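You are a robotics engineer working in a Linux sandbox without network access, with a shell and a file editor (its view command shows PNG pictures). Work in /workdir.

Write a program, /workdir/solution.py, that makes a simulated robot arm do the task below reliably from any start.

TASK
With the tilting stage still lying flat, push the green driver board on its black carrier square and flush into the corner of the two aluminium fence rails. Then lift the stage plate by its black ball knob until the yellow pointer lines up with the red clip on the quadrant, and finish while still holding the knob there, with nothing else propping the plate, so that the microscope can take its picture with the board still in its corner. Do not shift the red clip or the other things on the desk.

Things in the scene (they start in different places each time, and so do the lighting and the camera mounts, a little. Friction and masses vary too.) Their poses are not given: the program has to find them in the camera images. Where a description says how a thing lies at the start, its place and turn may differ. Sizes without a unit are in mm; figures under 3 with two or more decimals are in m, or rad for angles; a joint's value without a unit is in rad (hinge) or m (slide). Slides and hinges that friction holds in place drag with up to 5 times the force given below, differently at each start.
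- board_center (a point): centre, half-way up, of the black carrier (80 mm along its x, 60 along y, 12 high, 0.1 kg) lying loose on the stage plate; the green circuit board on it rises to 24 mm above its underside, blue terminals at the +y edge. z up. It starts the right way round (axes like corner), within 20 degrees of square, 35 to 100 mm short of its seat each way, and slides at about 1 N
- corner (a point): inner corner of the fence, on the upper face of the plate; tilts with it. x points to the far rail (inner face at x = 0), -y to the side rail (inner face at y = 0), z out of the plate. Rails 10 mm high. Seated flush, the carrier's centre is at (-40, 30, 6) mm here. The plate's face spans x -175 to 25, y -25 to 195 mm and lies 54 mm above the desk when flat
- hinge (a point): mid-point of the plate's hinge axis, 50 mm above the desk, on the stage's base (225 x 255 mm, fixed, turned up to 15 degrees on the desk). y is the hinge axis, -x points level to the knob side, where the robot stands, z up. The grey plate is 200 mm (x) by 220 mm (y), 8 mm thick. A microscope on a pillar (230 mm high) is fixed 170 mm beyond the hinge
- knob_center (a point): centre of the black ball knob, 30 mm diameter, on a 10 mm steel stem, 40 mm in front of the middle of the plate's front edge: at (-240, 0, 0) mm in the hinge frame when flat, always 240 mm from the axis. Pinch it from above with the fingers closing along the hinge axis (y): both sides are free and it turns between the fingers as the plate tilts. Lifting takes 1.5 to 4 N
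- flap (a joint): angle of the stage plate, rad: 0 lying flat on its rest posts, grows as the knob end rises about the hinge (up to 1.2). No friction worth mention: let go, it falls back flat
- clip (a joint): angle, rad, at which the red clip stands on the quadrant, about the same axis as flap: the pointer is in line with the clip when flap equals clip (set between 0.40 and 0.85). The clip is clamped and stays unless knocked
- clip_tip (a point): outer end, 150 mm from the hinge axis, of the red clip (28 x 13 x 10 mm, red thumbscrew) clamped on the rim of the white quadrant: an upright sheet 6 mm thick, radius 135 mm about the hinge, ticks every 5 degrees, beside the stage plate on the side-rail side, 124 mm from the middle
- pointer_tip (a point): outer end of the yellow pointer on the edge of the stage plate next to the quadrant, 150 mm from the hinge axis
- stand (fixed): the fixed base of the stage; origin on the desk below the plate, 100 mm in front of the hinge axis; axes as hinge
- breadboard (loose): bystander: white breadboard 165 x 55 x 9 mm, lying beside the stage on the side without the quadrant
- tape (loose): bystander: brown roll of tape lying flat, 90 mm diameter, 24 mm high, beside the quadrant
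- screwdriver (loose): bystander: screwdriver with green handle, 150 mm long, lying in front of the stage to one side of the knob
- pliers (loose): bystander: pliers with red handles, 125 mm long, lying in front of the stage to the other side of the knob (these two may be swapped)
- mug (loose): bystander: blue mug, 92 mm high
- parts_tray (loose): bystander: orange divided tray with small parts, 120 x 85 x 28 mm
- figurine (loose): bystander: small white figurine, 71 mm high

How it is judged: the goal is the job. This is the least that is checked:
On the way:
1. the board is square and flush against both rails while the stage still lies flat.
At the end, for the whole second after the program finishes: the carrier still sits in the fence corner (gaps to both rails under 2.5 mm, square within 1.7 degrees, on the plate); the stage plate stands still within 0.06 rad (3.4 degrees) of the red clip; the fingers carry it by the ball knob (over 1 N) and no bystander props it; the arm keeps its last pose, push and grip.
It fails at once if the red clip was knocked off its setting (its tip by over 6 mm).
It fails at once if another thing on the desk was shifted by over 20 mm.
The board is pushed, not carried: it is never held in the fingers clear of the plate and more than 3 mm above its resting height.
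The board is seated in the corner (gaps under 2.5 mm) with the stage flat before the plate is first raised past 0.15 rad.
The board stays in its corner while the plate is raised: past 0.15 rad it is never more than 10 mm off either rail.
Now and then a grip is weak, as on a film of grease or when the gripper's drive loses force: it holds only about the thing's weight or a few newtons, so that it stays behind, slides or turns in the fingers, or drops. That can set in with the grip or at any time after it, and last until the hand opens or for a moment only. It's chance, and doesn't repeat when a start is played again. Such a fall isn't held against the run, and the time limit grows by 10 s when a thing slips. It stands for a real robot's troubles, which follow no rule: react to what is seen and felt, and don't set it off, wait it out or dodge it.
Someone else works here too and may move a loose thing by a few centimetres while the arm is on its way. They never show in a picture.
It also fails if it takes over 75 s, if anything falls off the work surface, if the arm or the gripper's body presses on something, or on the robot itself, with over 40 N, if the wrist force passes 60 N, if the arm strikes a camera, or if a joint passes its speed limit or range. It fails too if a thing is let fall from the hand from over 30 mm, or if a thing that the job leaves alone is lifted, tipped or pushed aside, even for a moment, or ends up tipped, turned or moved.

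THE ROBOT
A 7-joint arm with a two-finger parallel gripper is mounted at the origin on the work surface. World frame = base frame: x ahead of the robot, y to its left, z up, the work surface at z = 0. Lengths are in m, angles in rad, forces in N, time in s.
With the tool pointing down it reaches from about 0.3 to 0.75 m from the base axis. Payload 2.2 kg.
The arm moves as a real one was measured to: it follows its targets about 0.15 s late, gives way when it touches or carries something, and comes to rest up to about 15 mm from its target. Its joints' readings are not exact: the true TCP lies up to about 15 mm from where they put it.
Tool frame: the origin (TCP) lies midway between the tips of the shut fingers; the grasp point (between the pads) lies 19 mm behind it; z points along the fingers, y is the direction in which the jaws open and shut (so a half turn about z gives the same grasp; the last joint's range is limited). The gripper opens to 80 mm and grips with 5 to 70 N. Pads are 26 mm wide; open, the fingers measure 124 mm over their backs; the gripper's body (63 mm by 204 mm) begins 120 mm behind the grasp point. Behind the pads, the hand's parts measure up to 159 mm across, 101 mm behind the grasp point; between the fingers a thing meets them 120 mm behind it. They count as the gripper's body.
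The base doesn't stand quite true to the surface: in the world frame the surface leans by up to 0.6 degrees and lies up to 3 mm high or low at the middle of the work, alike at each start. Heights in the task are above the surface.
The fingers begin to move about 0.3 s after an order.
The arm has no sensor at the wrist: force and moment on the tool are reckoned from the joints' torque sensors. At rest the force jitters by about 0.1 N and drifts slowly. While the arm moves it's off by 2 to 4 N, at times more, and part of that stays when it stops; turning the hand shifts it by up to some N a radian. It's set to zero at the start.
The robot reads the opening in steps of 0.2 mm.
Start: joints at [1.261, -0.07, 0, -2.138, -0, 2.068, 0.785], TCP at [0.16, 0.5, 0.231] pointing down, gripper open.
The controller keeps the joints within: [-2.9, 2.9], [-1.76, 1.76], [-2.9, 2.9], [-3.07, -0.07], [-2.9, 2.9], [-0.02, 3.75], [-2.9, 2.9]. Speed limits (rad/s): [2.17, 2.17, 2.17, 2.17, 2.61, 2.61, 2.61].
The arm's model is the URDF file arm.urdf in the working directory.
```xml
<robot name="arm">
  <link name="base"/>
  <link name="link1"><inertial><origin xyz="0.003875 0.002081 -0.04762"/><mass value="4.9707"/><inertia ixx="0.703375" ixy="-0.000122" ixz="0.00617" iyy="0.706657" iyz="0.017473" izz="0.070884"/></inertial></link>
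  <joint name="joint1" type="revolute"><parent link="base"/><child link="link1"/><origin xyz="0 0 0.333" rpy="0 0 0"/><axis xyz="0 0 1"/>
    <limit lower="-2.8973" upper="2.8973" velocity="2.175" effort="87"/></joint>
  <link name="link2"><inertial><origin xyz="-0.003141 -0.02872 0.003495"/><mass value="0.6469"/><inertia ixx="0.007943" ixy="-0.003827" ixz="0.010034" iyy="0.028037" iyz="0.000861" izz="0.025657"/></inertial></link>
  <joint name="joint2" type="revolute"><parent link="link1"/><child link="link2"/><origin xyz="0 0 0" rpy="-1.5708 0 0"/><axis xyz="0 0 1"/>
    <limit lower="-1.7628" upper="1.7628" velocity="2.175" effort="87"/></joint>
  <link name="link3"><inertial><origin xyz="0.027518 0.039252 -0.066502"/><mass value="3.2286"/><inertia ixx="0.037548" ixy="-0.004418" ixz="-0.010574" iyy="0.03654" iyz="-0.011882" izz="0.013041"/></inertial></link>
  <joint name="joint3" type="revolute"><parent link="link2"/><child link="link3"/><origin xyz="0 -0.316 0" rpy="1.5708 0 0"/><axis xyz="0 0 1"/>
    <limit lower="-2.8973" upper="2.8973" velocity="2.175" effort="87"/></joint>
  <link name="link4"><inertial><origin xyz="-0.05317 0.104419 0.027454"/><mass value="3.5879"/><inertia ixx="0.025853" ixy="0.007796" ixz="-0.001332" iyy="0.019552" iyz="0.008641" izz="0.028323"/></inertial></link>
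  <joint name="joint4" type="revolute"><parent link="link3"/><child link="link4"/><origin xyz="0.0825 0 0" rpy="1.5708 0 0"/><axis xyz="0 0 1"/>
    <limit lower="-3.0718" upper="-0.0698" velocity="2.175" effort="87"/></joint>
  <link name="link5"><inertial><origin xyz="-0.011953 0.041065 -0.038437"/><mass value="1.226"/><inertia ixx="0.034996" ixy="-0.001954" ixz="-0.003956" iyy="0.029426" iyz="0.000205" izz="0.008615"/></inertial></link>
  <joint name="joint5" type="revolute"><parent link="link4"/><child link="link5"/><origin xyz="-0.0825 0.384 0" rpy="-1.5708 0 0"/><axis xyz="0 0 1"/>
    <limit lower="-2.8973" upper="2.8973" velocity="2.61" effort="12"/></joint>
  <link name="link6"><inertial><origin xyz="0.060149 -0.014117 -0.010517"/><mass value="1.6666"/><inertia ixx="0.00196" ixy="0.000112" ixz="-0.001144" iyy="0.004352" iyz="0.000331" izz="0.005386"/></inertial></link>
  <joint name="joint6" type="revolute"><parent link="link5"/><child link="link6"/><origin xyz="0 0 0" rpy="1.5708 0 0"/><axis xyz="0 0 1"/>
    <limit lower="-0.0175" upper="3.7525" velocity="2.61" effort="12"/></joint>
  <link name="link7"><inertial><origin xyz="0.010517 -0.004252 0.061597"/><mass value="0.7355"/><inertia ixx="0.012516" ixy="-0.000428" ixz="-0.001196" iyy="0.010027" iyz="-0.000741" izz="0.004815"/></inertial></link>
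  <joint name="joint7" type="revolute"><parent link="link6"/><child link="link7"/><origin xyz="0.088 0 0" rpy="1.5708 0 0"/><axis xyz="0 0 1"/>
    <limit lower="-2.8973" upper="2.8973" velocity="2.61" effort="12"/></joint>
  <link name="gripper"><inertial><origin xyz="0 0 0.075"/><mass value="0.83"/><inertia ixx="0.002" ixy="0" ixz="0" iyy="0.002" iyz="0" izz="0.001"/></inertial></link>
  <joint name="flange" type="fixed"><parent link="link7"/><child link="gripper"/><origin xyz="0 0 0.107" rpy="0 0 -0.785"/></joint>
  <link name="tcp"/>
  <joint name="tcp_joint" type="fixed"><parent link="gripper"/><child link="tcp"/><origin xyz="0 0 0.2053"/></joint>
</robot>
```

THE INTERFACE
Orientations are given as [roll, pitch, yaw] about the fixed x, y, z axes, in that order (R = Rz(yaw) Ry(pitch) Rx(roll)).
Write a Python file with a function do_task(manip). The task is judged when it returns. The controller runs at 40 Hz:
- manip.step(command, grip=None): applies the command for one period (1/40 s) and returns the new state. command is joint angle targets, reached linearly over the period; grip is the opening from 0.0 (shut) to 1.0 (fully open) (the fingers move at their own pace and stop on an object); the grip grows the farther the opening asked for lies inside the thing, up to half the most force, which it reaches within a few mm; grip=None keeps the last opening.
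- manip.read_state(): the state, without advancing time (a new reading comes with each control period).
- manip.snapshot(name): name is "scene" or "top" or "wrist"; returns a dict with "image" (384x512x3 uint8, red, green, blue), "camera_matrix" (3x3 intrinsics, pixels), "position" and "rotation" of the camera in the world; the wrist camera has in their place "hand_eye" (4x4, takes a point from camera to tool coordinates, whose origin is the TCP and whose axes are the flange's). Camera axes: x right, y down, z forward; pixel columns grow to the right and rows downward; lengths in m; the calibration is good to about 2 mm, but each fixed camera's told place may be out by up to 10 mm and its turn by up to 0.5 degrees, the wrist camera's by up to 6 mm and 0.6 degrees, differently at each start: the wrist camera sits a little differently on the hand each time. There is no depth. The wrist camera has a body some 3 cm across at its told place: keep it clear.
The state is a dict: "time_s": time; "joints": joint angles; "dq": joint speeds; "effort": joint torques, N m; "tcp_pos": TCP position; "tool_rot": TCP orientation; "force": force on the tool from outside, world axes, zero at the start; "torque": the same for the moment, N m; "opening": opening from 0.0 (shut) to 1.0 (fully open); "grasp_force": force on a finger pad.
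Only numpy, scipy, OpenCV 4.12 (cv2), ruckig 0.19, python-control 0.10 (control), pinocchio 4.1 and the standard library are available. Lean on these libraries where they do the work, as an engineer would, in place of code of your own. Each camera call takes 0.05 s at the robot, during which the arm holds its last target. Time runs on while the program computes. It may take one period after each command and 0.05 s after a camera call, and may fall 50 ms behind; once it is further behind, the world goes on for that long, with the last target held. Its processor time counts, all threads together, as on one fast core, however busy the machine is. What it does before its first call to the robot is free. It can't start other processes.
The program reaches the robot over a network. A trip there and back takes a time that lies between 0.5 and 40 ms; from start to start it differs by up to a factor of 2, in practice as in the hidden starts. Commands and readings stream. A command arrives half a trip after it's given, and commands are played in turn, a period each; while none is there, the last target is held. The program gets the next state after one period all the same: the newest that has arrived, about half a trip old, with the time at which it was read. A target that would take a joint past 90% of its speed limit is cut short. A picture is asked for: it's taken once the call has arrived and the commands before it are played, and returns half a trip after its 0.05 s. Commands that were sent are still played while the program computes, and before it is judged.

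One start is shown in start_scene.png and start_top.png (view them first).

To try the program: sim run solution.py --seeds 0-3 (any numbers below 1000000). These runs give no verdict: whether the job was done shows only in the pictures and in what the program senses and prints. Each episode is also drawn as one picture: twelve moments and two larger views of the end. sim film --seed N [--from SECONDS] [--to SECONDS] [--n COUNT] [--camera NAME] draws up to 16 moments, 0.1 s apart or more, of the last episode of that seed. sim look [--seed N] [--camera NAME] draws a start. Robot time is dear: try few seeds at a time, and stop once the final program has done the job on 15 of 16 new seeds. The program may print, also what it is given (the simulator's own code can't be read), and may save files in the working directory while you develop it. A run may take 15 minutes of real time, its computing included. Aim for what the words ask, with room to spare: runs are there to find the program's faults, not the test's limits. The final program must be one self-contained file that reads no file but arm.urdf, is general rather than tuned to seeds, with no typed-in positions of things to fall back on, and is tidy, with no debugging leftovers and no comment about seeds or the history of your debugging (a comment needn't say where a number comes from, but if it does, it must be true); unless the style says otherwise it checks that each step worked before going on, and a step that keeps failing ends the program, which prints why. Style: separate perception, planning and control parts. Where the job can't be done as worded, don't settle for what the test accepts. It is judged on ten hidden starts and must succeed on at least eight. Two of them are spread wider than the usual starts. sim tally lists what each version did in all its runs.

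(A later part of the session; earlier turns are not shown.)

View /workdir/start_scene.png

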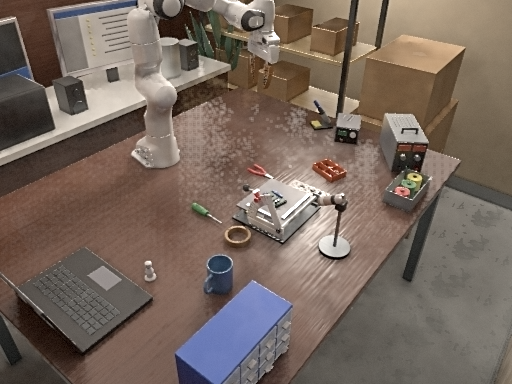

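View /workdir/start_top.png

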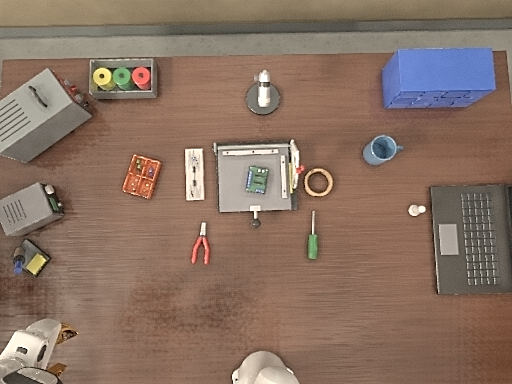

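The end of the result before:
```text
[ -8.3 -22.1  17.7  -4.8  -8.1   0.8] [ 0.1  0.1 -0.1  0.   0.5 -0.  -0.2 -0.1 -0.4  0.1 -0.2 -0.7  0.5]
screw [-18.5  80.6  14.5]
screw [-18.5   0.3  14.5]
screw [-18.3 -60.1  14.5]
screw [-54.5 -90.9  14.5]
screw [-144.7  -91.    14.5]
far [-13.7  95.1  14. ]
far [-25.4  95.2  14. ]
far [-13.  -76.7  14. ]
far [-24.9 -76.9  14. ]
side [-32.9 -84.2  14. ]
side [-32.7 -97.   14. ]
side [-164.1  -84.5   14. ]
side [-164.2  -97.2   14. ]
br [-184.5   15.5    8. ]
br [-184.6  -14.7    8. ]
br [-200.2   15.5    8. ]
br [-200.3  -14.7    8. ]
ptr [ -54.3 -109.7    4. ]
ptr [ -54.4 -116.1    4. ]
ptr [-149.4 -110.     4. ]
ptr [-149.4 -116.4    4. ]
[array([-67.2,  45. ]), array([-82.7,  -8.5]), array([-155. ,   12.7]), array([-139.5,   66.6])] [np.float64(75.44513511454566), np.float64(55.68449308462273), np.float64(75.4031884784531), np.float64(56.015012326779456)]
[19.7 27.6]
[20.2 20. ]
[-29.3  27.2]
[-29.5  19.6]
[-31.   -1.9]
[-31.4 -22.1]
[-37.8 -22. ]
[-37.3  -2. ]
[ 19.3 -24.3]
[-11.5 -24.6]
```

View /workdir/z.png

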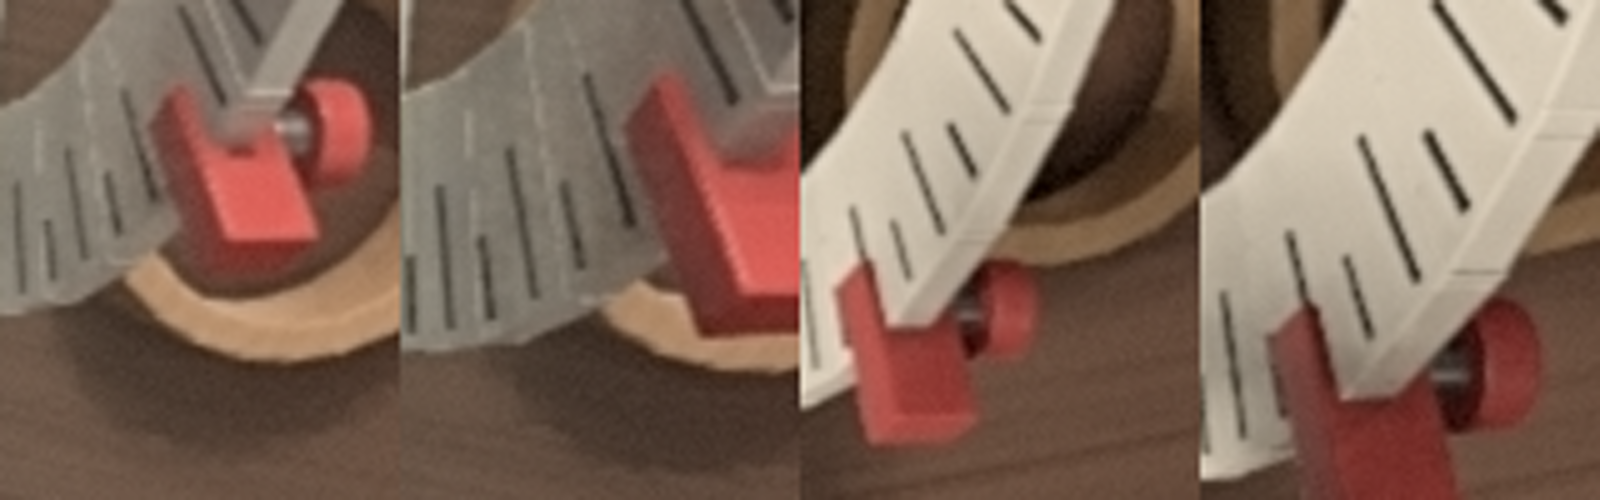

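```bash
cd /workdir; cat > solution.py <<'E'
"""Push the driver board into the fence corner, then tilt the stage up to the red clip.

Parts: geometry, perception (pictures to poses), planning (poses to tool paths),
control (tool paths to joint targets) and the task sequence that ties them together.

Poses are 4x4 matrices; units are m, rad, N and s. The stage frame is the hinge frame:
y along the hinge axis, -x towards the knob, z up. The plate frame tilts with the plate
and equals the stage frame when the plate lies flat. A board pose is (x, y, yaw) in it.
"""
from collections import deque
from itertools import product
from typing import NamedTuple

import cv2
import numpy as np
import pinocchio as pin
import ruckig
from scipy.ndimage import map_coordinates
from scipy.optimize import least_squares


class StepFailed(Exception):
    """A step could not be completed; the message says why."""


# ------------------------------------------------------------------ geometry

# Rectangles are (x_min, x_max, y_min, y_max).
HINGE_HEIGHT = 0.050
PLATE, PLATE_TOP = (-0.200, 0.0, -0.110, 0.110), 0.004
FAR_RAIL = (-0.025, -0.013, -0.077, 0.095)
SIDE_RAIL = (-0.165, -0.033, -0.097, -0.085)
RAIL_TOP = PLATE_TOP + 0.010
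SCREWS = ((-0.019, 0.080), (-0.019, 0.0), (-0.019, -0.060), (-0.055, -0.091), (-0.145, -0.091))
SCREW_RADIUS = 0.0033
BRACKET, BRACKET_TOP = (-0.200, -0.184, -0.015, 0.015), 0.008  # carries the knob's stem
KNOB_ARM, KNOB_DIAMETER = 0.240, 0.030
CLIP_BODY, CLIP_THICKNESS = (-0.150, -0.122, -0.1305, -0.1175), 0.010
QUADRANT_RADIUS, QUADRANT_FACE = 0.135, -0.121

CORNER = np.array([FAR_RAIL[0], SIDE_RAIL[3]])
CARRIER = (-0.040, 0.040, -0.030, 0.030)
PCB, PCB_TOP = (-0.038, 0.038, -0.028, 0.028), PLATE_TOP + 0.0136
SEAT = np.array([CORNER[0] - CARRIER[1], CORNER[1] - CARRIER[2], 0.0])

FULL_OPENING = 0.080
FINGER_HALF_WIDTH = 0.013
FINGER_TIP_THICKNESS, FINGER_TAPER = 0.0015, 0.40
GRASP_DEPTH = 0.019


def pose(position=(0, 0, 0), rpy=(0, 0, 0)):
    result = np.eye(4)
    result[:3, :3] = pin.rpy.rpyToMatrix(np.array(rpy, float))
    result[:3, 3] = position
    return result


def transform(frame, points):
    return np.asarray(points) @ frame[:3, :3].T + frame[:3, 3]


def plate_frame(flap):
    return pose(rpy=(0, flap, 0))


def board_frame(board):
    return pose((board[0], board[1], 0), (0, 0, board[2]))


def corners(rect, z=0.0):
    """Corners of a rectangle, counter-clockwise seen from above."""
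    x0, x1, y0, y1 = rect
    return np.array([(x0, y0, z), (x1, y0, z), (x1, y1, z), (x0, y1, z)])


def inside(rect, x, y, margin=0.0):
    return ((x > rect[0] - margin) & (x < rect[1] + margin)
            & (y > rect[2] - margin) & (y < rect[3] + margin))


# ---------------------------------------------------------------- perception

BRIGHT, DARK, GREY, GREEN, AMBER = range(5)  # cue images, see WristView
MIN_EDGE_CONTRAST = 2.5  # grey levels per pixel


def project(camera_matrix, to_camera, points):
    rays = transform(to_camera, points) @ camera_matrix.T
    return rays[..., :2] / rays[..., 2:]


def find_stage_roughly(shot):
    """World pose of the flat stage, by template matching in the top camera's picture."""
    cell, half = 0.0025, 68
    xs, ys = np.arange(0.20, 0.95, cell), np.arange(-0.55, 0.55, cell)
    grid = np.stack(np.meshgrid(xs, ys, [HINGE_HEIGHT + PLATE_TOP], indexing="ij"), -1)[:, :, 0]
    to_camera = np.linalg.inv(pose(shot["position"], shot["rotation"]))
    pixels = project(np.array(shot["camera_matrix"]), to_camera, grid).astype(np.float32)
    plan = cv2.remap(shot["image"], pixels, None, cv2.INTER_LINEAR).astype(np.float32)
    greyness = -np.clip(np.ptp(plan, axis=2) / (plan.max(2) + 10), 0.1, 0.35)
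    brightness = plan.mean(2)

    steps = np.arange(-half, half + 1) * cell
    u, v = np.meshgrid(steps, steps, indexing="ij")
    middle = PLATE[0] / 2
    matches = []
    for yaw in np.radians(np.arange(-30, 31, 2)):
        x, y = np.cos(yaw) * u + np.sin(yaw) * v + middle, np.cos(yaw) * v - np.sin(yaw) * u
        plate = inside(PLATE, x, y, 0.004).astype(np.float32)
        metal = sum(inside(r, x, y) for r in (FAR_RAIL, SIDE_RAIL, BRACKET)).astype(np.float32)
        metal -= cv2.blur(metal, (11, 11))
        score = (cv2.matchTemplate(greyness, plate, cv2.TM_CCOEFF_NORMED)
                 + 2 * cv2.matchTemplate(brightness, metal, cv2.TM_CCOEFF_NORMED))
        i, j = np.unravel_index(score.argmax(), score.shape)
        matches.append((score[i, j], xs[i + half], ys[j + half], yaw))
    score, x, y, yaw = max(matches)
    if score < 0.8:
        return None
    return pose((x, y, HINGE_HEIGHT), (0, 0, yaw)) @ pose((-middle, 0, 0))


class Outline(NamedTuple):
    """Points on a thing's edges. Looking along `tangents`, the cue is stronger on the left."""
    points: np.ndarray
    tangents: np.ndarray
    cues: np.ndarray

    @classmethod
    def line(cls, start, end, cue, spacing=0.003):
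        start, end = np.array(start), np.array(end)
        length = np.linalg.norm(end - start)
        points = np.linspace(start, end, int(length / spacing) + 2)[1:-1]
        return cls(points, np.tile((end - start) / length, (len(points), 1)),
                   np.full(len(points), cue))

    @classmethod
    def circle(cls, centre, radius, cue, count=12):
        a = np.linspace(0, 2 * np.pi, count, endpoint=False)
        return cls(centre + radius * np.c_[np.cos(a), np.sin(a), 0 * a],
                   np.c_[-np.sin(a), np.cos(a), 0 * a], np.full(count, cue))

    @classmethod
    def join(cls, parts):
        return cls(*(np.concatenate(field) for field in zip(*parts)))


def plate_outline(eye):
    """Edges of the plate and its fittings that are silhouettes when seen from `eye`."""
    x0, _, y0, y1 = PLATE
    rim = [(x, y, PLATE_TOP) for x, y in ((-0.02, y1), (x0, y1), (x0, y0), (-0.02, y0))]
    parts = [Outline.line(a, b, GREY) for a, b in zip(rim, rim[1:])]
    for rect, top in ((FAR_RAIL, RAIL_TOP), (SIDE_RAIL, RAIL_TOP), (BRACKET, BRACKET_TOP)):
        loop = corners(rect, top)
        for a, b in zip(loop, np.roll(loop, -1, 0)):
            outward = np.cross(b - a, (0, 0, 1)) / np.linalg.norm(b - a)
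            if outward @ (eye - a) < 0.04 * eye[2]:
                parts.append(Outline.line(a, b, BRIGHT))
    parts += [Outline.circle((*xy, RAIL_TOP + 0.0005), SCREW_RADIUS, DARK) for xy in SCREWS]
    return Outline.join(parts)


def board_outline():
    """The stretches of the green board's rim that its terminals and pin header leave free."""
    x0, x1, y0, y1 = PCB
    stretches = [((0.022, y0), (x1, y0)), ((x1, y0), (x1, y1)), ((x1, y1), (0.023, y1)),
                 ((x0, 0.020), (x0, 0.001)), ((x0, y0), (-0.016, y0))]
    return Outline.join([Outline.line((*a, PCB_TOP), (*b, PCB_TOP), GREEN, 0.001)
                         for a, b in stretches])


def fingertip_outline(opening):
    """Silhouette of both fingertips in the tool frame: the tip's edge and the sloping back."""
    parts = []
    for side in (-1, 1):
        y, rise = opening / 2, 0.025
        back = y + FINGER_TIP_THICKNESS
        tip = [(FINGER_HALF_WIDTH, side * y, 0), (-FINGER_HALF_WIDTH, side * y, 0)]
        slope = [(FINGER_HALF_WIDTH, side * (back + FINGER_TAPER * rise), -rise),
                 (FINGER_HALF_WIDTH, side * back, 0)]
        parts += [Outline.line(*ends[::side], AMBER, 0.001) for ends in (tip, slope)]
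    return Outline.join(parts)


class Fit(NamedTuple):
    values: np.ndarray
    matched: int   # outline points that lie on an edge in the picture
    share: float   # their share of the outline points in view


class WristView:
    """One wrist picture, and the measurements that can be made in it."""

    def __init__(self, shot, hand_eye, opening):
        self.camera_matrix = np.array(shot["camera_matrix"])
        self.hand_eye, self.opening = hand_eye, opening
        r, g, b = cv2.split(cv2.GaussianBlur(shot["image"].astype(np.float32), (0, 0), 0.7))
        light = (r + g + b) / 3
        self.cues = np.stack([light, -light, 1.5 * b - 0.75 * r,
                              2 * np.maximum(g - np.maximum(r, b), 0),
                              np.maximum(r - 1.25 * b, 0)])
        self.red = np.clip(((r - 2 * g + b) / (r + 15) - 0.25) / 0.2, 0, 1) * (r > 1.6 * g)
        self.board = (g > 1.15 * r + 3) & (g > 1.1 * b) | (b > 1.35 * r + 10)
        self.frame = np.pad(np.ones((r.shape[0] - 8, r.shape[1] - 8), bool), 4)
        self.clear = self.frame & ~self._finger_mask()

    def _pixels(self, to_camera, points):
        return project(self.camera_matrix, to_camera, points)

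    def _silhouette(self, to_camera, solids):
        """Mask of convex solids, each given by its corner points."""
        mask = np.zeros(self.frame.shape, np.uint8)
        for points in solids:
            hull = cv2.convexHull(np.round(16 * self._pixels(to_camera, points)).astype(np.int32))
            cv2.fillConvexPoly(mask, hull, 1, shift=4)
        return mask

    def _finger_mask(self):
        width = FINGER_HALF_WIDTH + 0.003
        profile = ((-0.003, 0.002), (0.006, 0.002), (-0.003, -0.11), (0.055, -0.11))
        fingers = [[(x, side * (self.opening / 2 + y), z)
                    for x, (y, z) in product((-width, width), profile)] for side in (-1, 1)]
        return self._silhouette(np.linalg.inv(self.hand_eye), fingers) > 0

    def _drawn(self, outline, to_camera):
        """Pixels of an outline and its outward normals in the picture."""
        pixels = self._pixels(to_camera, outline.points)
        along = self._pixels(to_camera, outline.points + 1e-4 * outline.tangents) - pixels
        along /= np.linalg.norm(along, axis=1, keepdims=True)
        return pixels, np.c_[-along[:, 1], along[:, 0]]

    def _index(self, pixels):
        height, width = self.frame.shape
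        whole = np.rint(pixels).astype(int)
        return whole[..., 1].clip(0, height - 1), whole[..., 0].clip(0, width - 1)

    def _best_guess(self, outline, placement, guesses, usable):
        """The guess that lays the outline on the most edges."""
        blurred = [cv2.GaussianBlur(cue, (0, 0), 1.5) for cue in self.cues]
        dv, du = np.gradient(blurred, axis=(1, 2))
        weight = usable / (np.hypot(du, dv) + MIN_EDGE_CONTRAST)
        du, dv = du * weight, dv * weight
        sparse = Outline(*(field[::2] for field in outline))
        _, normals = self._drawn(sparse, placement(np.mean(guesses, 0)))
        pixels = np.array([self._pixels(placement(g), sparse.points) for g in guesses])
        at = (sparse.cues, *self._index(pixels))
        return np.array(guesses[(du[at] * normals[:, 0] + dv[at] * normals[:, 1]).sum(1).argmin()])

    def _nearest_edges(self, outline, pixels, normals, reach):
        """Along each normal: distance to the steepest fall of the cue, and whether it is one."""
        offsets = np.arange(-reach - 0.5, reach + 0.6, 0.5)
        u, v = np.moveaxis(pixels[:, None] + offsets[:, None] * normals[:, None], -1, 0)
        layer = np.broadcast_to(outline.cues[:, None], u.shape)
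        profile = map_coordinates(self.cues, [layer, v, u], order=1, mode="nearest")
        fall = profile[:, :-2] - profile[:, 2:]
        peak = fall[:, 1:-1].argmax(1) + 1
        before, top, after = (fall[np.arange(len(peak)), peak + k] for k in (-1, 0, 1))
        fraction = 0.5 * (after - before) / np.maximum(2 * top - before - after, 1e-6)
        found = (top > MIN_EDGE_CONTRAST) & (top >= np.maximum(before, after))
        return offsets[peak + 1] + 0.5 * fraction, found

    def _fit(self, outline, placement, start, spread, usable, expected=None):
        """Adjust the values in `placement(values)` until the outline lies on the picture's edges.

        `spread` is how far each value may plausibly be from `expected` (default: `start`).
        """
        values = np.array(start, float)
        expected = values if expected is None else expected
        for reach in (6, 3, 2):
            pixels, normals = self._drawn(outline, placement(values))
            distance, found = self._nearest_edges(outline, pixels, normals, reach)
            in_view = usable[self._index(pixels)]
            use = found & in_view
            goal = (pixels * normals).sum(1) + distance

            def misses(x):
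                drawn = self._pixels(placement(x), outline.points[use])
                return (drawn * normals[use]).sum(1) - goal[use]

            def residuals(x):
                miss, scale = misses(x), reach / 4
                robust = np.sign(miss) * scale * np.sqrt(np.log1p((miss / scale) ** 2))
                return np.r_[robust, (x - expected) / spread]

            values = least_squares(residuals, values, x_scale=spread, ftol=1e-4, max_nfev=15).x
        matched = int((np.abs(misses(values)) < 1.0).sum())
        return Fit(values, matched, matched / max(in_view.sum(), 1))

    def corrected_hand_eye(self):
        """The camera's mount, shifted so that the fingertips appear where they are seen."""
        def placement(shift):
            return np.linalg.inv(pose(shift) @ self.hand_eye)

        outline = fingertip_outline(self.opening)
        sideways = np.arange(-0.012, 0.0121, 0.001)
        guesses = list(product(sideways, sideways, (-0.004, 0, 0.004)))
        start = self._best_guess(outline, placement, guesses, self.frame)
        fit = self._fit(outline, placement, start, np.full(3, 0.005), self.frame)
        return pose(fit.values) @ self.hand_eye if fit.share > 0.6 else None

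    def flat_stage(self, expected, rough):
        """Pose of the flat stage in the camera frame, searched for around `expected`."""
        middle = pose((PLATE[0] / 2, 0, 0))
        before, after = expected @ middle, np.linalg.inv(middle)

        def placement(x):
            return before @ pose(x[:3], x[3:]) @ after

        outline = plate_outline(np.linalg.inv(expected)[:3, 3])
        if rough:
            level, heights, yaws = np.arange(-0.044, 0.045, 0.004), (-0.012, 0, 0.012), (-0.03, 0, 0.03)
        else:
            level, heights, yaws = np.arange(-0.010, 0.011, 0.002), (0,), (0,)
        guesses = list(product(level, level, heights, (0,), (0,), yaws))
        start = self._best_guess(outline, placement, guesses, self.clear)
        spread = np.repeat((0.02, 0.03) if rough else (0.004, 0.008), 3)
        fit = self._fit(outline, placement, start, spread, self.clear)
        return placement(fit.values) if fit.matched > 60 and fit.share > 0.45 else None

    def tilted_plate(self, stage, highest):
        """Flap angle and the plate's pose in the camera frame, given the stage's pose there."""
        def placement(x):
            return stage @ pose(x[:3], x[3:6]) @ plate_frame(x[6])

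        outline = plate_outline(np.linalg.inv(stage @ plate_frame(highest))[:3, 3])
        level = (-0.004, -0.002, 0, 0.002, 0.004)
        flaps = highest + np.arange(-0.15, 0.05, 0.008)
        guesses = [(x, y, 0, 0, 0, 0, flap) for x, y, flap in product(level, level, flaps)]
        start = self._best_guess(outline, placement, guesses, self.clear)
        spread = np.r_[np.repeat((0.002, 0.006), 3), 1.0]
        fit = self._fit(outline, placement, start, spread, self.clear, np.r_[np.zeros(6), highest])
        if fit.matched < 50 or fit.share < 0.35:
            return None
        return fit.values[6], placement(fit.values)

    def board_pose(self, plate):
        """(x, y, yaw) of the board on the plate, given the plate's pose in the camera frame."""
        mask = self.board * self._silhouette(plate, [corners(PLATE, PCB_TOP)])
        mask = cv2.morphologyEx(mask, cv2.MORPH_OPEN, np.ones((3, 3), np.uint8))
        mask = cv2.morphologyEx(mask, cv2.MORPH_CLOSE, np.ones((13, 13), np.uint8))
        blobs, _ = cv2.findContours(mask, cv2.RETR_EXTERNAL, cv2.CHAIN_APPROX_SIMPLE)
        if not blobs:
            return None
        to_image = self.camera_matrix @ (plate @ pose((0, 0, PCB_TOP)))[:3, [0, 1, 3]]
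        blob = max(blobs, key=cv2.contourArea).astype(np.float32)
        centre, size, degrees = cv2.minAreaRect(
            1000 * cv2.perspectiveTransform(blob, np.linalg.inv(to_image)))
        yaw = np.radians((degrees + (90 if size[0] > size[1] else 0)) % 180 - 90)
        return self.board_near(plate, (centre[0] / 1000, centre[1] / 1000, yaw))

    def board_near(self, plate, guess):
        """The board's pose if it lies within a few mm of `guess`; part of it in view will do."""
        fit = self._fit(board_outline(), lambda x: plate @ board_frame(x), guess,
                        np.array([0.003, 0.003, 0.03]), self.clear)
        return fit.values if fit.matched >= 15 and fit.share > 0.5 else None

    def clip_angle(self, stage):
        """The angle at which a model of the clip best covers the red in the picture."""
        x0, x1, y0, y1 = CLIP_BODY
        shapes = ((x0, -QUADRANT_RADIUS, y0, y1), (x0, x1, QUADRANT_FACE, y1))
        solids = [np.vstack([corners(shape, side * CLIP_THICKNESS / 2) for side in (-1, 1)])
                  for shape in shapes]
        angles = np.arange(0.25, 1.05, 0.004)
        cover = np.array([cv2.mean(self.red, self._silhouette(stage @ plate_frame(a), solids))[0]
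                          for a in angles])
        if cover.max() < 0.5:
            return None
        near = np.abs(angles - angles[cover.argmax()]) < 0.1
        return np.average(angles, weights=near * np.maximum(cover - 0.85 * cover.max(), 0))
E
cat > dev/t1.py <<'E'
import sys,pickle,time;sys.path.insert(0,'.')
from solution import *
import solution
np.set_printoptions(precision=2,suppress=True,linewidth=160)
of=WristView._fit
last={}
def f(self,o,pl,*a,**k):
    r=of(self,o,pl,*a,**k);last['f']=(r.matched,round(r.share,2));
    for p in self._pixels(pl(r.values),o.points): cv2.circle(last['im'],tuple(np.int32((p+.5)*2*16-8)),14,(0,0,255),-1,cv2.LINE_AA,4)
    return r
WristView._fit=f
for n,fn in enumerate(['1932','1357']):
    S,sh,log=pickle.load(open(f'data/p1_{fn}.pkl','rb'))
    S=find_stage_roughly(sh[0]);X=np.array(sh[2]['hand_eye']);X0=X;ims=[]
    for i,s in enumerate(sh[2:]):
        last['im']=cv2.resize(s['image'][...,::-1],None,fx=2,fy=2,interpolation=cv2.INTER_CUBIC);ims.append(last['im'])
        T=pose(s['st']['tcp_pos'],s['st']['tool_rot'])
        v=WristView(s,X0,s['st']['opening']*.08);h=v.corrected_hand_eye()
        print(i,'he',None if h is None else (h-X0)[:3,3]*1e3,last['f'],end=' ')
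        if i==0 and h is not None:X=h
        t=time.process_time()
        v=WristView(s,X,s['st']['opening']*.08)
        P=v.flat_stage(np.linalg.inv(T@X)@S,i==0)
        if P is None: print('fail',last['f']);continue
        S=T@X@P;print('S',S[:3,3]*1e3,np.degrees(pin.rpy.matrixToRpy(S[:3,:3])),last['f'],end=' ')
        b=v.board_pose(P);print('B',None if b is None else b*[1e3,1e3,57.3],last['f'],v.clip_angle(P),round(time.process_time()-t,2))
        last['im'][cv2.resize(np.uint8(~v.clear),None,fx=2,fy=2)>0,0]=200
    cv2.imwrite(f'z{n}.png',np.vstack([np.hstack([ims[0],ims[2]]),np.hstack([ims[3],ims[5]])]))
E
OMP_NUM_THREADS=1 python3 dev/t1.py
```

View /workdir/z1.png

```text
0 he None (61, np.float64(0.59)) S [704.7  180.61  56.26] [-0.35 -0.15 14.26] (309, np.float64(0.87)) B [-121.2    10.01   -2.99] (116, np.float64(0.91)) 0.7969003099625711 0.18
1 he None (26, np.float64(0.25)) S [704.7  180.62  56.23] [-0.35 -0.19 14.28] (302, np.float64(0.89)) B [-121.16   10.16   -2.95] (119, np.float64(0.93)) 0.7969342474307209 0.05
2 he None (54, np.float64(0.52)) S [702.21 183.    55.83] [-0.6  -0.37 14.51] (279, np.float64(0.84)) B [-120.98   10.03   -3.12] (108, np.float64(0.93)) 0.8042627439906481 0.05
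3 he None (50, np.float64(0.48)) S [700.82 189.67  56.05] [-0.7  -0.25 14.95] (155, np.float64(0.84)) B [-120.7     9.64   -3.19] (101, np.float64(0.87)) None 0.05
4 he [-1.14  4.82 10.3 ] (74, np.float64(0.71)) S [701.12 190.05  57.08] [-0.72 -0.22 14.51] (99, np.float64(0.7)) B None (0, np.float64(0.0)) None 0.05
5 he [-0.92  4.76  9.9 ] (72, np.float64(0.69)) S [700.28 180.62  56.14] [-0.74 -0.38 14.62] (132, np.float64(0.65)) B [-120.89    5.86   -3.36] (102, np.float64(0.96)) None 0.05
6 he [1.2  4.22 3.87] (69, np.float64(0.66)) S [700.69 191.21  57.28] [-0.94 -0.53 14.86] (128, np.float64(0.8)) B None (0, np.float64(0.0)) None 0.04
0 he [ 3.97 -0.88  3.3 ] (66, np.float64(0.63)) S [ 691.51 -144.9    51.64] [ -1.05  -0.77 -10.63] (315, np.float64(0.89)) B [-111.83   28.48  -16.62] (108, np.float64(0.84)) 0.6881388814260608 0.15
1 he None (33, np.float64(0.32)) S [ 691.52 -144.91   51.84] [ -0.98  -0.91 -10.62] (364, np.float64(0.93)) B [-111.73   28.65  -16.75] (108, np.float64(0.84)) 0.6891690695366008 0.05
2 he [ 2.63 -0.89  3.29] (66, np.float64(0.63)) S [ 690.07 -141.56   49.87] [ -1.02  -0.64 -10.42] (343, np.float64(0.9)) B [-111.95   28.55  -16.72] (108, np.float64(0.92)) 0.6957354078031582 0.05
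3 he None (57, np.float64(0.55)) S [ 691.57 -135.41   51.37] [ -1.03  -0.76 -10.18] (186, np.float64(0.87)) B [-112.14   28.6   -16.65] (120, np.float64(0.94)) None 0.05
4 he [ 2.75 -0.6   4.22] (69, np.float64(0.66)) S [ 693.69 -140.22   52.39] [ -1.07  -1.37 -10.34] (144, np.float64(0.88)) B None (0, np.float64(0.0)) None 0.05
5 he None (59, np.float64(0.57)) S [ 690.56 -140.04   50.23] [ -1.03  -1.06 -10.28] (231, np.float64(0.9)) B [-111.79   28.67  -16.52] (101, np.float64(0.85)) None 0.05
6 he [ 4.42 -0.97  2.2 ] (75, np.float64(0.72)) S [ 691.96 -133.99   52.97] [ -1.21  -1.12 -10.1 ] (158, np.float64(0.85)) B None (0, np.float64(0.0)) None 0.04
```

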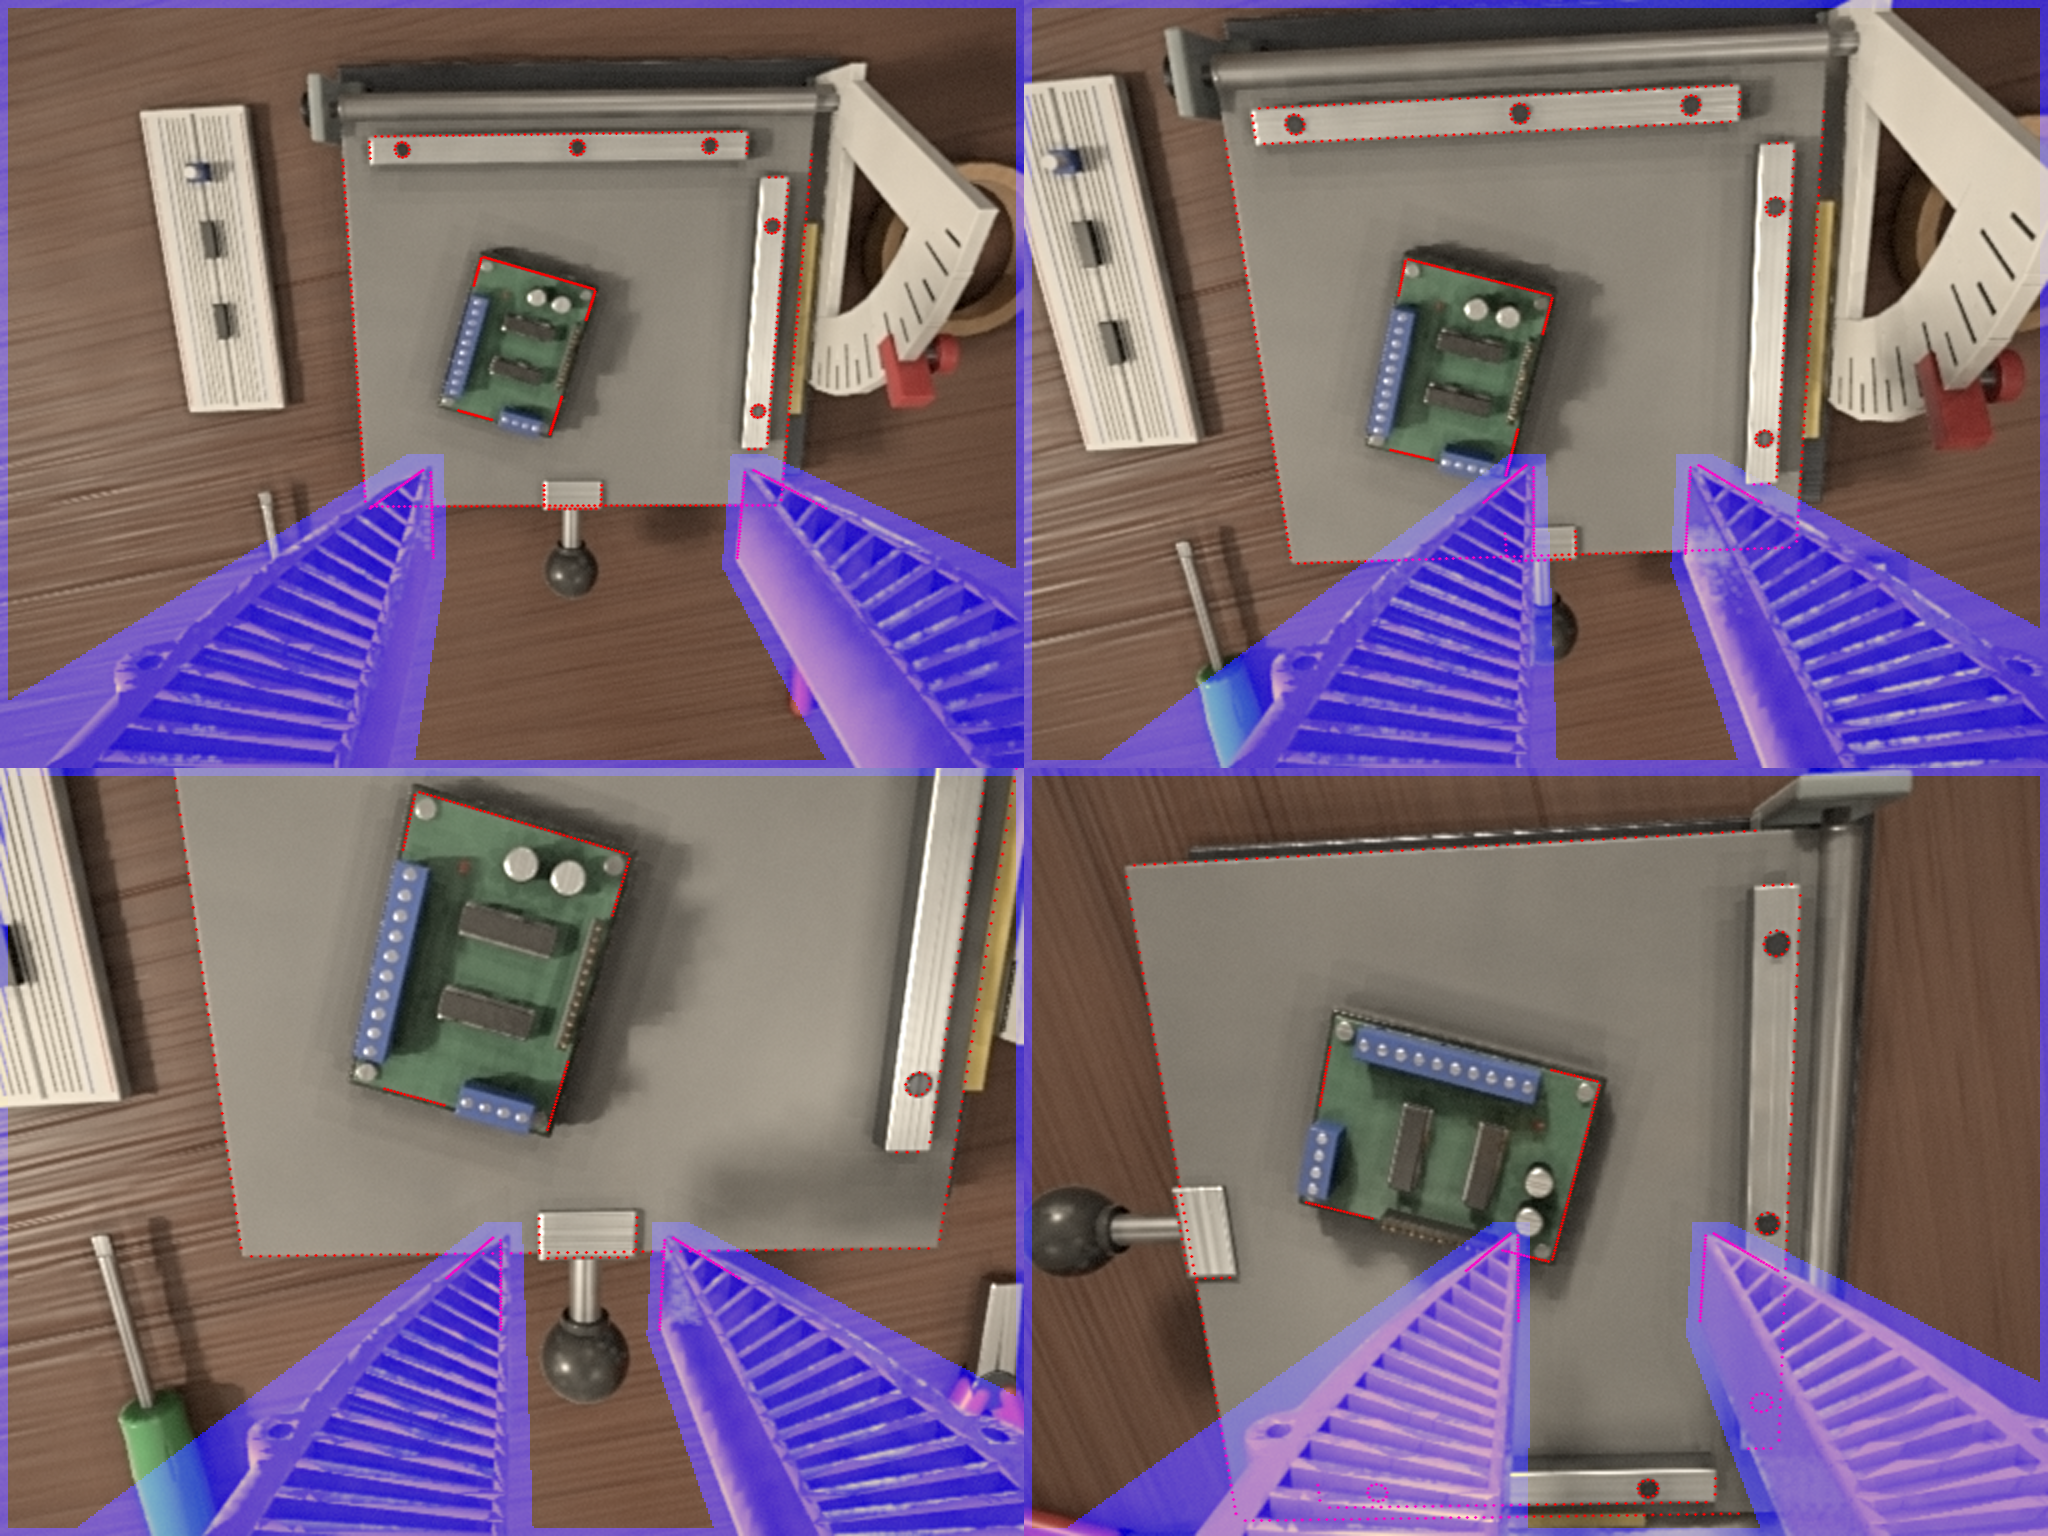

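```bash
cd /workdir; python3 -c "
import cv2, numpy as np,pickle
o=[]
for n,f in enumerate(['1932','1357']):
  S,sh,log=pickle.load(open(f'data/p1_{f}.pkl','rb'))
  o+=[sh[k]['image'][220:300,180:420] for k in ((7,2) if n else (7,))]
  print([s['st']['opening']*80 for s in sh])
cv2.imwrite('z.png',cv2.resize(np.vstack(o)[...,::-1],None,fx=6,fy=6,interpolation=cv2.INTER_CUBIC))
"
```

View /workdir/z.png

```text
[80.03478260869565, 80.03478260869565, 80.03478260869565, 0.3875776397515528, 39.920496894409936, 39.920496894409936, 48.059627329192544, 48.059627329192544, 63.95031055900621]
[80.03478260869565, 80.03478260869565, 80.03478260869565, 0.3875776397515528, 39.920496894409936, 39.920496894409936, 48.059627329192544, 48.059627329192544, 63.95031055900621]
```

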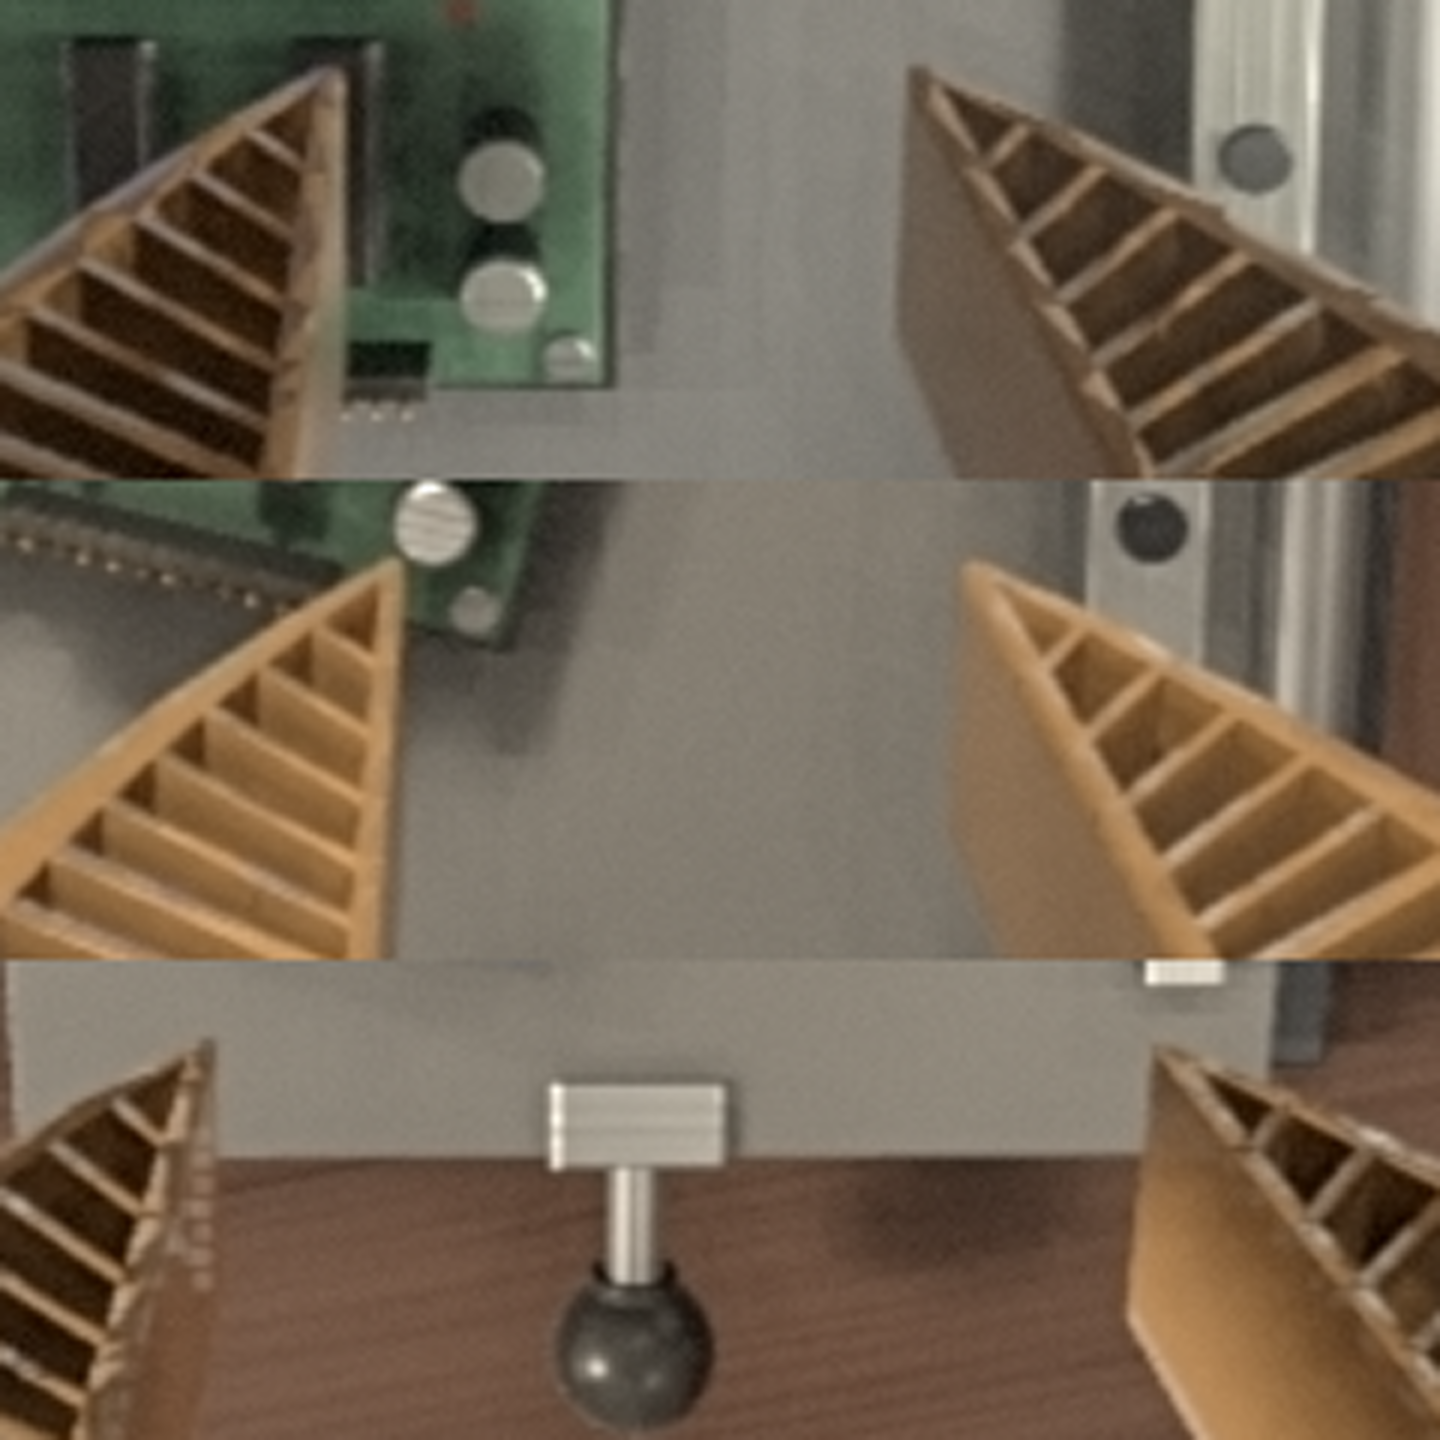

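```bash
cd /workdir; sed -i 's/np.maximum(r - 1.25 \* b, 0)\]/r - 1.7 * b]/' solution.py; cat > dev/t2.py <<'E'
import sys,pickle,time;sys.path.insert(0,'.')
from solution import *
import solution
np.set_printoptions(precision=1,suppress=True,linewidth=200)
of=WristView._fit
last={}
def f(self,o,pl,*a,**k):
    r=of(self,o,pl,*a,**k);last['f']=r;return r
WristView._fit=f
for tp in (.3,.4,.45,.5,.55,.6):
  solution.FINGER_TAPER=tp
  for n,fn in enumerate(['1932','1357']):
    S,sh,log=pickle.load(open(f'data/p1_{fn}.pkl','rb'));print(tp,end=' ')
    for s in [sh[2]]+sh[4:]:
        WristView(s,s['hand_eye'],s['st']['opening']*.08).corrected_hand_eye()
        print(last['f'].values*1e3,'%.2f'%last['f'].share,end=' ')
    print()
E
python3 dev/t2.py
```

```text
0.3 [ 2.3  3.6 -0.6] 0.46 [-0.5  5.   7.5] 0.44 [ 4.7  7.2 -9.3] 0.41 [0.2 5.2 8.1] 0.62 [ 3.4  2.6 -4.2] 0.68 [1.7 4.2 3.7] 0.62 
0.3 [1.  1.2 9.7] 0.46 [ 4. -1.  2.] 0.69 [ 0.   1.3 11.2] 0.47 [ 4.3 -1.   1.3] 0.62 [ 3.9 -1.7 -1. ] 0.62 [ 3.5 -1.1  2.3] 0.65 
0.4 [ 3.2  3.6 -0.6] 0.64 [-0.   5.   7.4] 0.54 [  4.7   7.  -10.1] 0.49 [-0.5  4.9  6.9] 0.65 [ 4.2  2.6 -4.1] 0.82 [2.2 4.2 3.6] 0.75 
0.4 [1.8 1.2 9.4] 0.59 [ 4.4 -0.9  2.1] 0.85 [ 0.9  1.3 10.9] 0.66 [ 4.4 -1.   1.4] 0.72 [ 4.7 -1.3  0.7] 0.73 [ 4.3 -0.9  2.4] 0.76 
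0.45 [ 3.5  3.5 -0.3] 0.73 [0.8 4.9 7.4] 0.61 [ 4.5  3.3 -2.6] 0.64 [0.3 4.9 6.9] 0.66 [ 4.7  2.7 -4. ] 0.86 [2.6 4.2 3.6] 0.92 
0.45 [ 4.6 -0.9  2.8] 0.51 [ 4.9 -1.   2.1] 0.79 [ 1.6  1.1 10.7] 0.64 [ 5.  -1.1  1.1] 0.77 [ 5.1 -1.2  0.9] 0.85 [ 4.8 -0.9  2.5] 0.76 
0.5 [3.4 3.5 1.4] 0.71 [1.4 4.8 7. ] 0.62 [ 4.8  3.3 -2.5] 0.67 [0.9 5.  7.3] 0.75 [ 5.2  2.7 -4.1] 0.89 [2.8 4.1 3.6] 0.92 
0.5 [ 4.7 -0.9  2.9] 0.42 [ 4.9 -1.   2. ] 0.68 [ 2.2  1.  10.2] 0.61 [ 5.1 -1.   1.4] 0.75 [ 5.5 -1.3  0.7] 0.82 [ 5.2 -1.   2.4] 0.71 
0.55 [ 4.1  3.5 -0.3] 0.70 [3.5 3.8 1.6] 0.68 [ 5.1  3.4 -2.6] 0.70 [1.3 5.  7.2] 0.73 [ 5.5  2.7 -4. ] 0.86 [3.2 4.2 3.6] 0.93 
0.55 [3.5 0.6 7.8] 0.54 [ 4.6 -1.   2. ] 0.73 [3.  1.  9.3] 0.48 [ 5.2 -0.9  1.6] 0.78 [ 5.5 -1.1  1.3] 0.82 [ 5.2 -1.   2.3] 0.69 
0.6 [3.8 3.3 2.1] 0.65 [3.9 3.8 1.6] 0.69 [ 5.3  3.3 -2.2] 0.74 [1.5 5.  7.2] 0.70 [ 5.7  2.7 -4. ] 0.84 [3.5 4.2 3.7] 0.91 
0.6 [ 5.1 -0.9  3. ] 0.42 [ 5.1 -1.   2.2] 0.79 [3.3 1.  9.2] 0.37 [ 5.4 -0.9  1.7] 0.73 [ 5.7 -1.1  1.6] 0.81 [ 5.4 -1.   2.5] 0.70
```

```bash
cd /workdir; python3 - <<'E'
s=open('solution.py').read()
a=s.index('def fingertip_outline');b=s.index('class Fit')
s=s[:a]+'''def fingertip_outline(opening):
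    """In the tool frame: both fingers' sloping backs, and the tip of the pad facing the camera."""
    x, y, rise = FINGER_HALF_WIDTH, opening / 2, 0.025
    back = y + FINGER_TIP_THICKNESS
    parts = [Outline.line((x, y, 0), (-x, y, 0), AMBER, 0.001)]
    for side in (-1, 1):
        slope = [(x, side * (back + FINGER_TAPER * rise), -rise), (x, side * back, 0)]
        parts.append(Outline.line(*slope[::side], AMBER, 0.001))
    return Outline.join(parts)


'''+s[b:]
s=s.replace('0.0015, 0.40','0.0015, 0.50')
open('solution.py','w').write(s)
E
sed -i 's/(.3,.4,.45,.5,.55,.6)/(.45,.5,.55)/' dev/t2.py; python3 dev/t2.py
```

```text
0.45 [2.9 3.6 2. ] 0.75 [1.7 4.3 3.9] 0.55 [3.2 3.8 1.2] 0.62 [0.9 4.4 4.3] 0.76 [ 4.5  2.8 -3.3] 0.88 [3.1 3.7 1.5] 0.89 
0.45 [ 1.5  1.3 12. ] 0.78 [ 1.   1.2 12. ] 0.75 [4.5 0.2 1.3] 0.54 [2.6 0.3 6.8] 0.80 [ 5.  -1.2  1.1] 0.91 [ 4.3 -0.5  4.3] 0.65 
0.5 [2.9 3.7 3. ] 0.81 [2.6 4.1 2.8] 0.71 [3.4 3.9 1.8] 0.79 [1.4 4.6 5.1] 0.76 [ 4.6  3.  -2.2] 0.86 [3.6 3.6 1.3] 0.99 
0.5 [ 2.3  0.9 10.6] 0.72 [2.1 0.7 9.7] 0.61 [ 5.3 -0.2  0.6] 0.53 [ 3.6 -0.1  5. ] 0.82 [ 5.4 -1.3  0.9] 0.88 [3.1 0.6 8.1] 0.72 
0.55 [3.2 3.7 2.8] 0.77 [3.5 3.8 1.5] 0.80 [3.9 3.7 1.1] 0.78 [1.8 4.6 5.4] 0.87 [ 4.6  3.2 -1.3] 0.82 [3.7 3.7 1.5] 0.93 
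0.55 [3.  0.5 9.4] 0.66 [ 4.3 -0.7  3.4] 0.65 [ 5.4 -0.5  1.8] 0.52 [ 4.8 -0.6  2.9] 0.83 [ 5.5 -1.1  1.5] 0.89 [ 4.1 -0.1  5.7] 0.68
```

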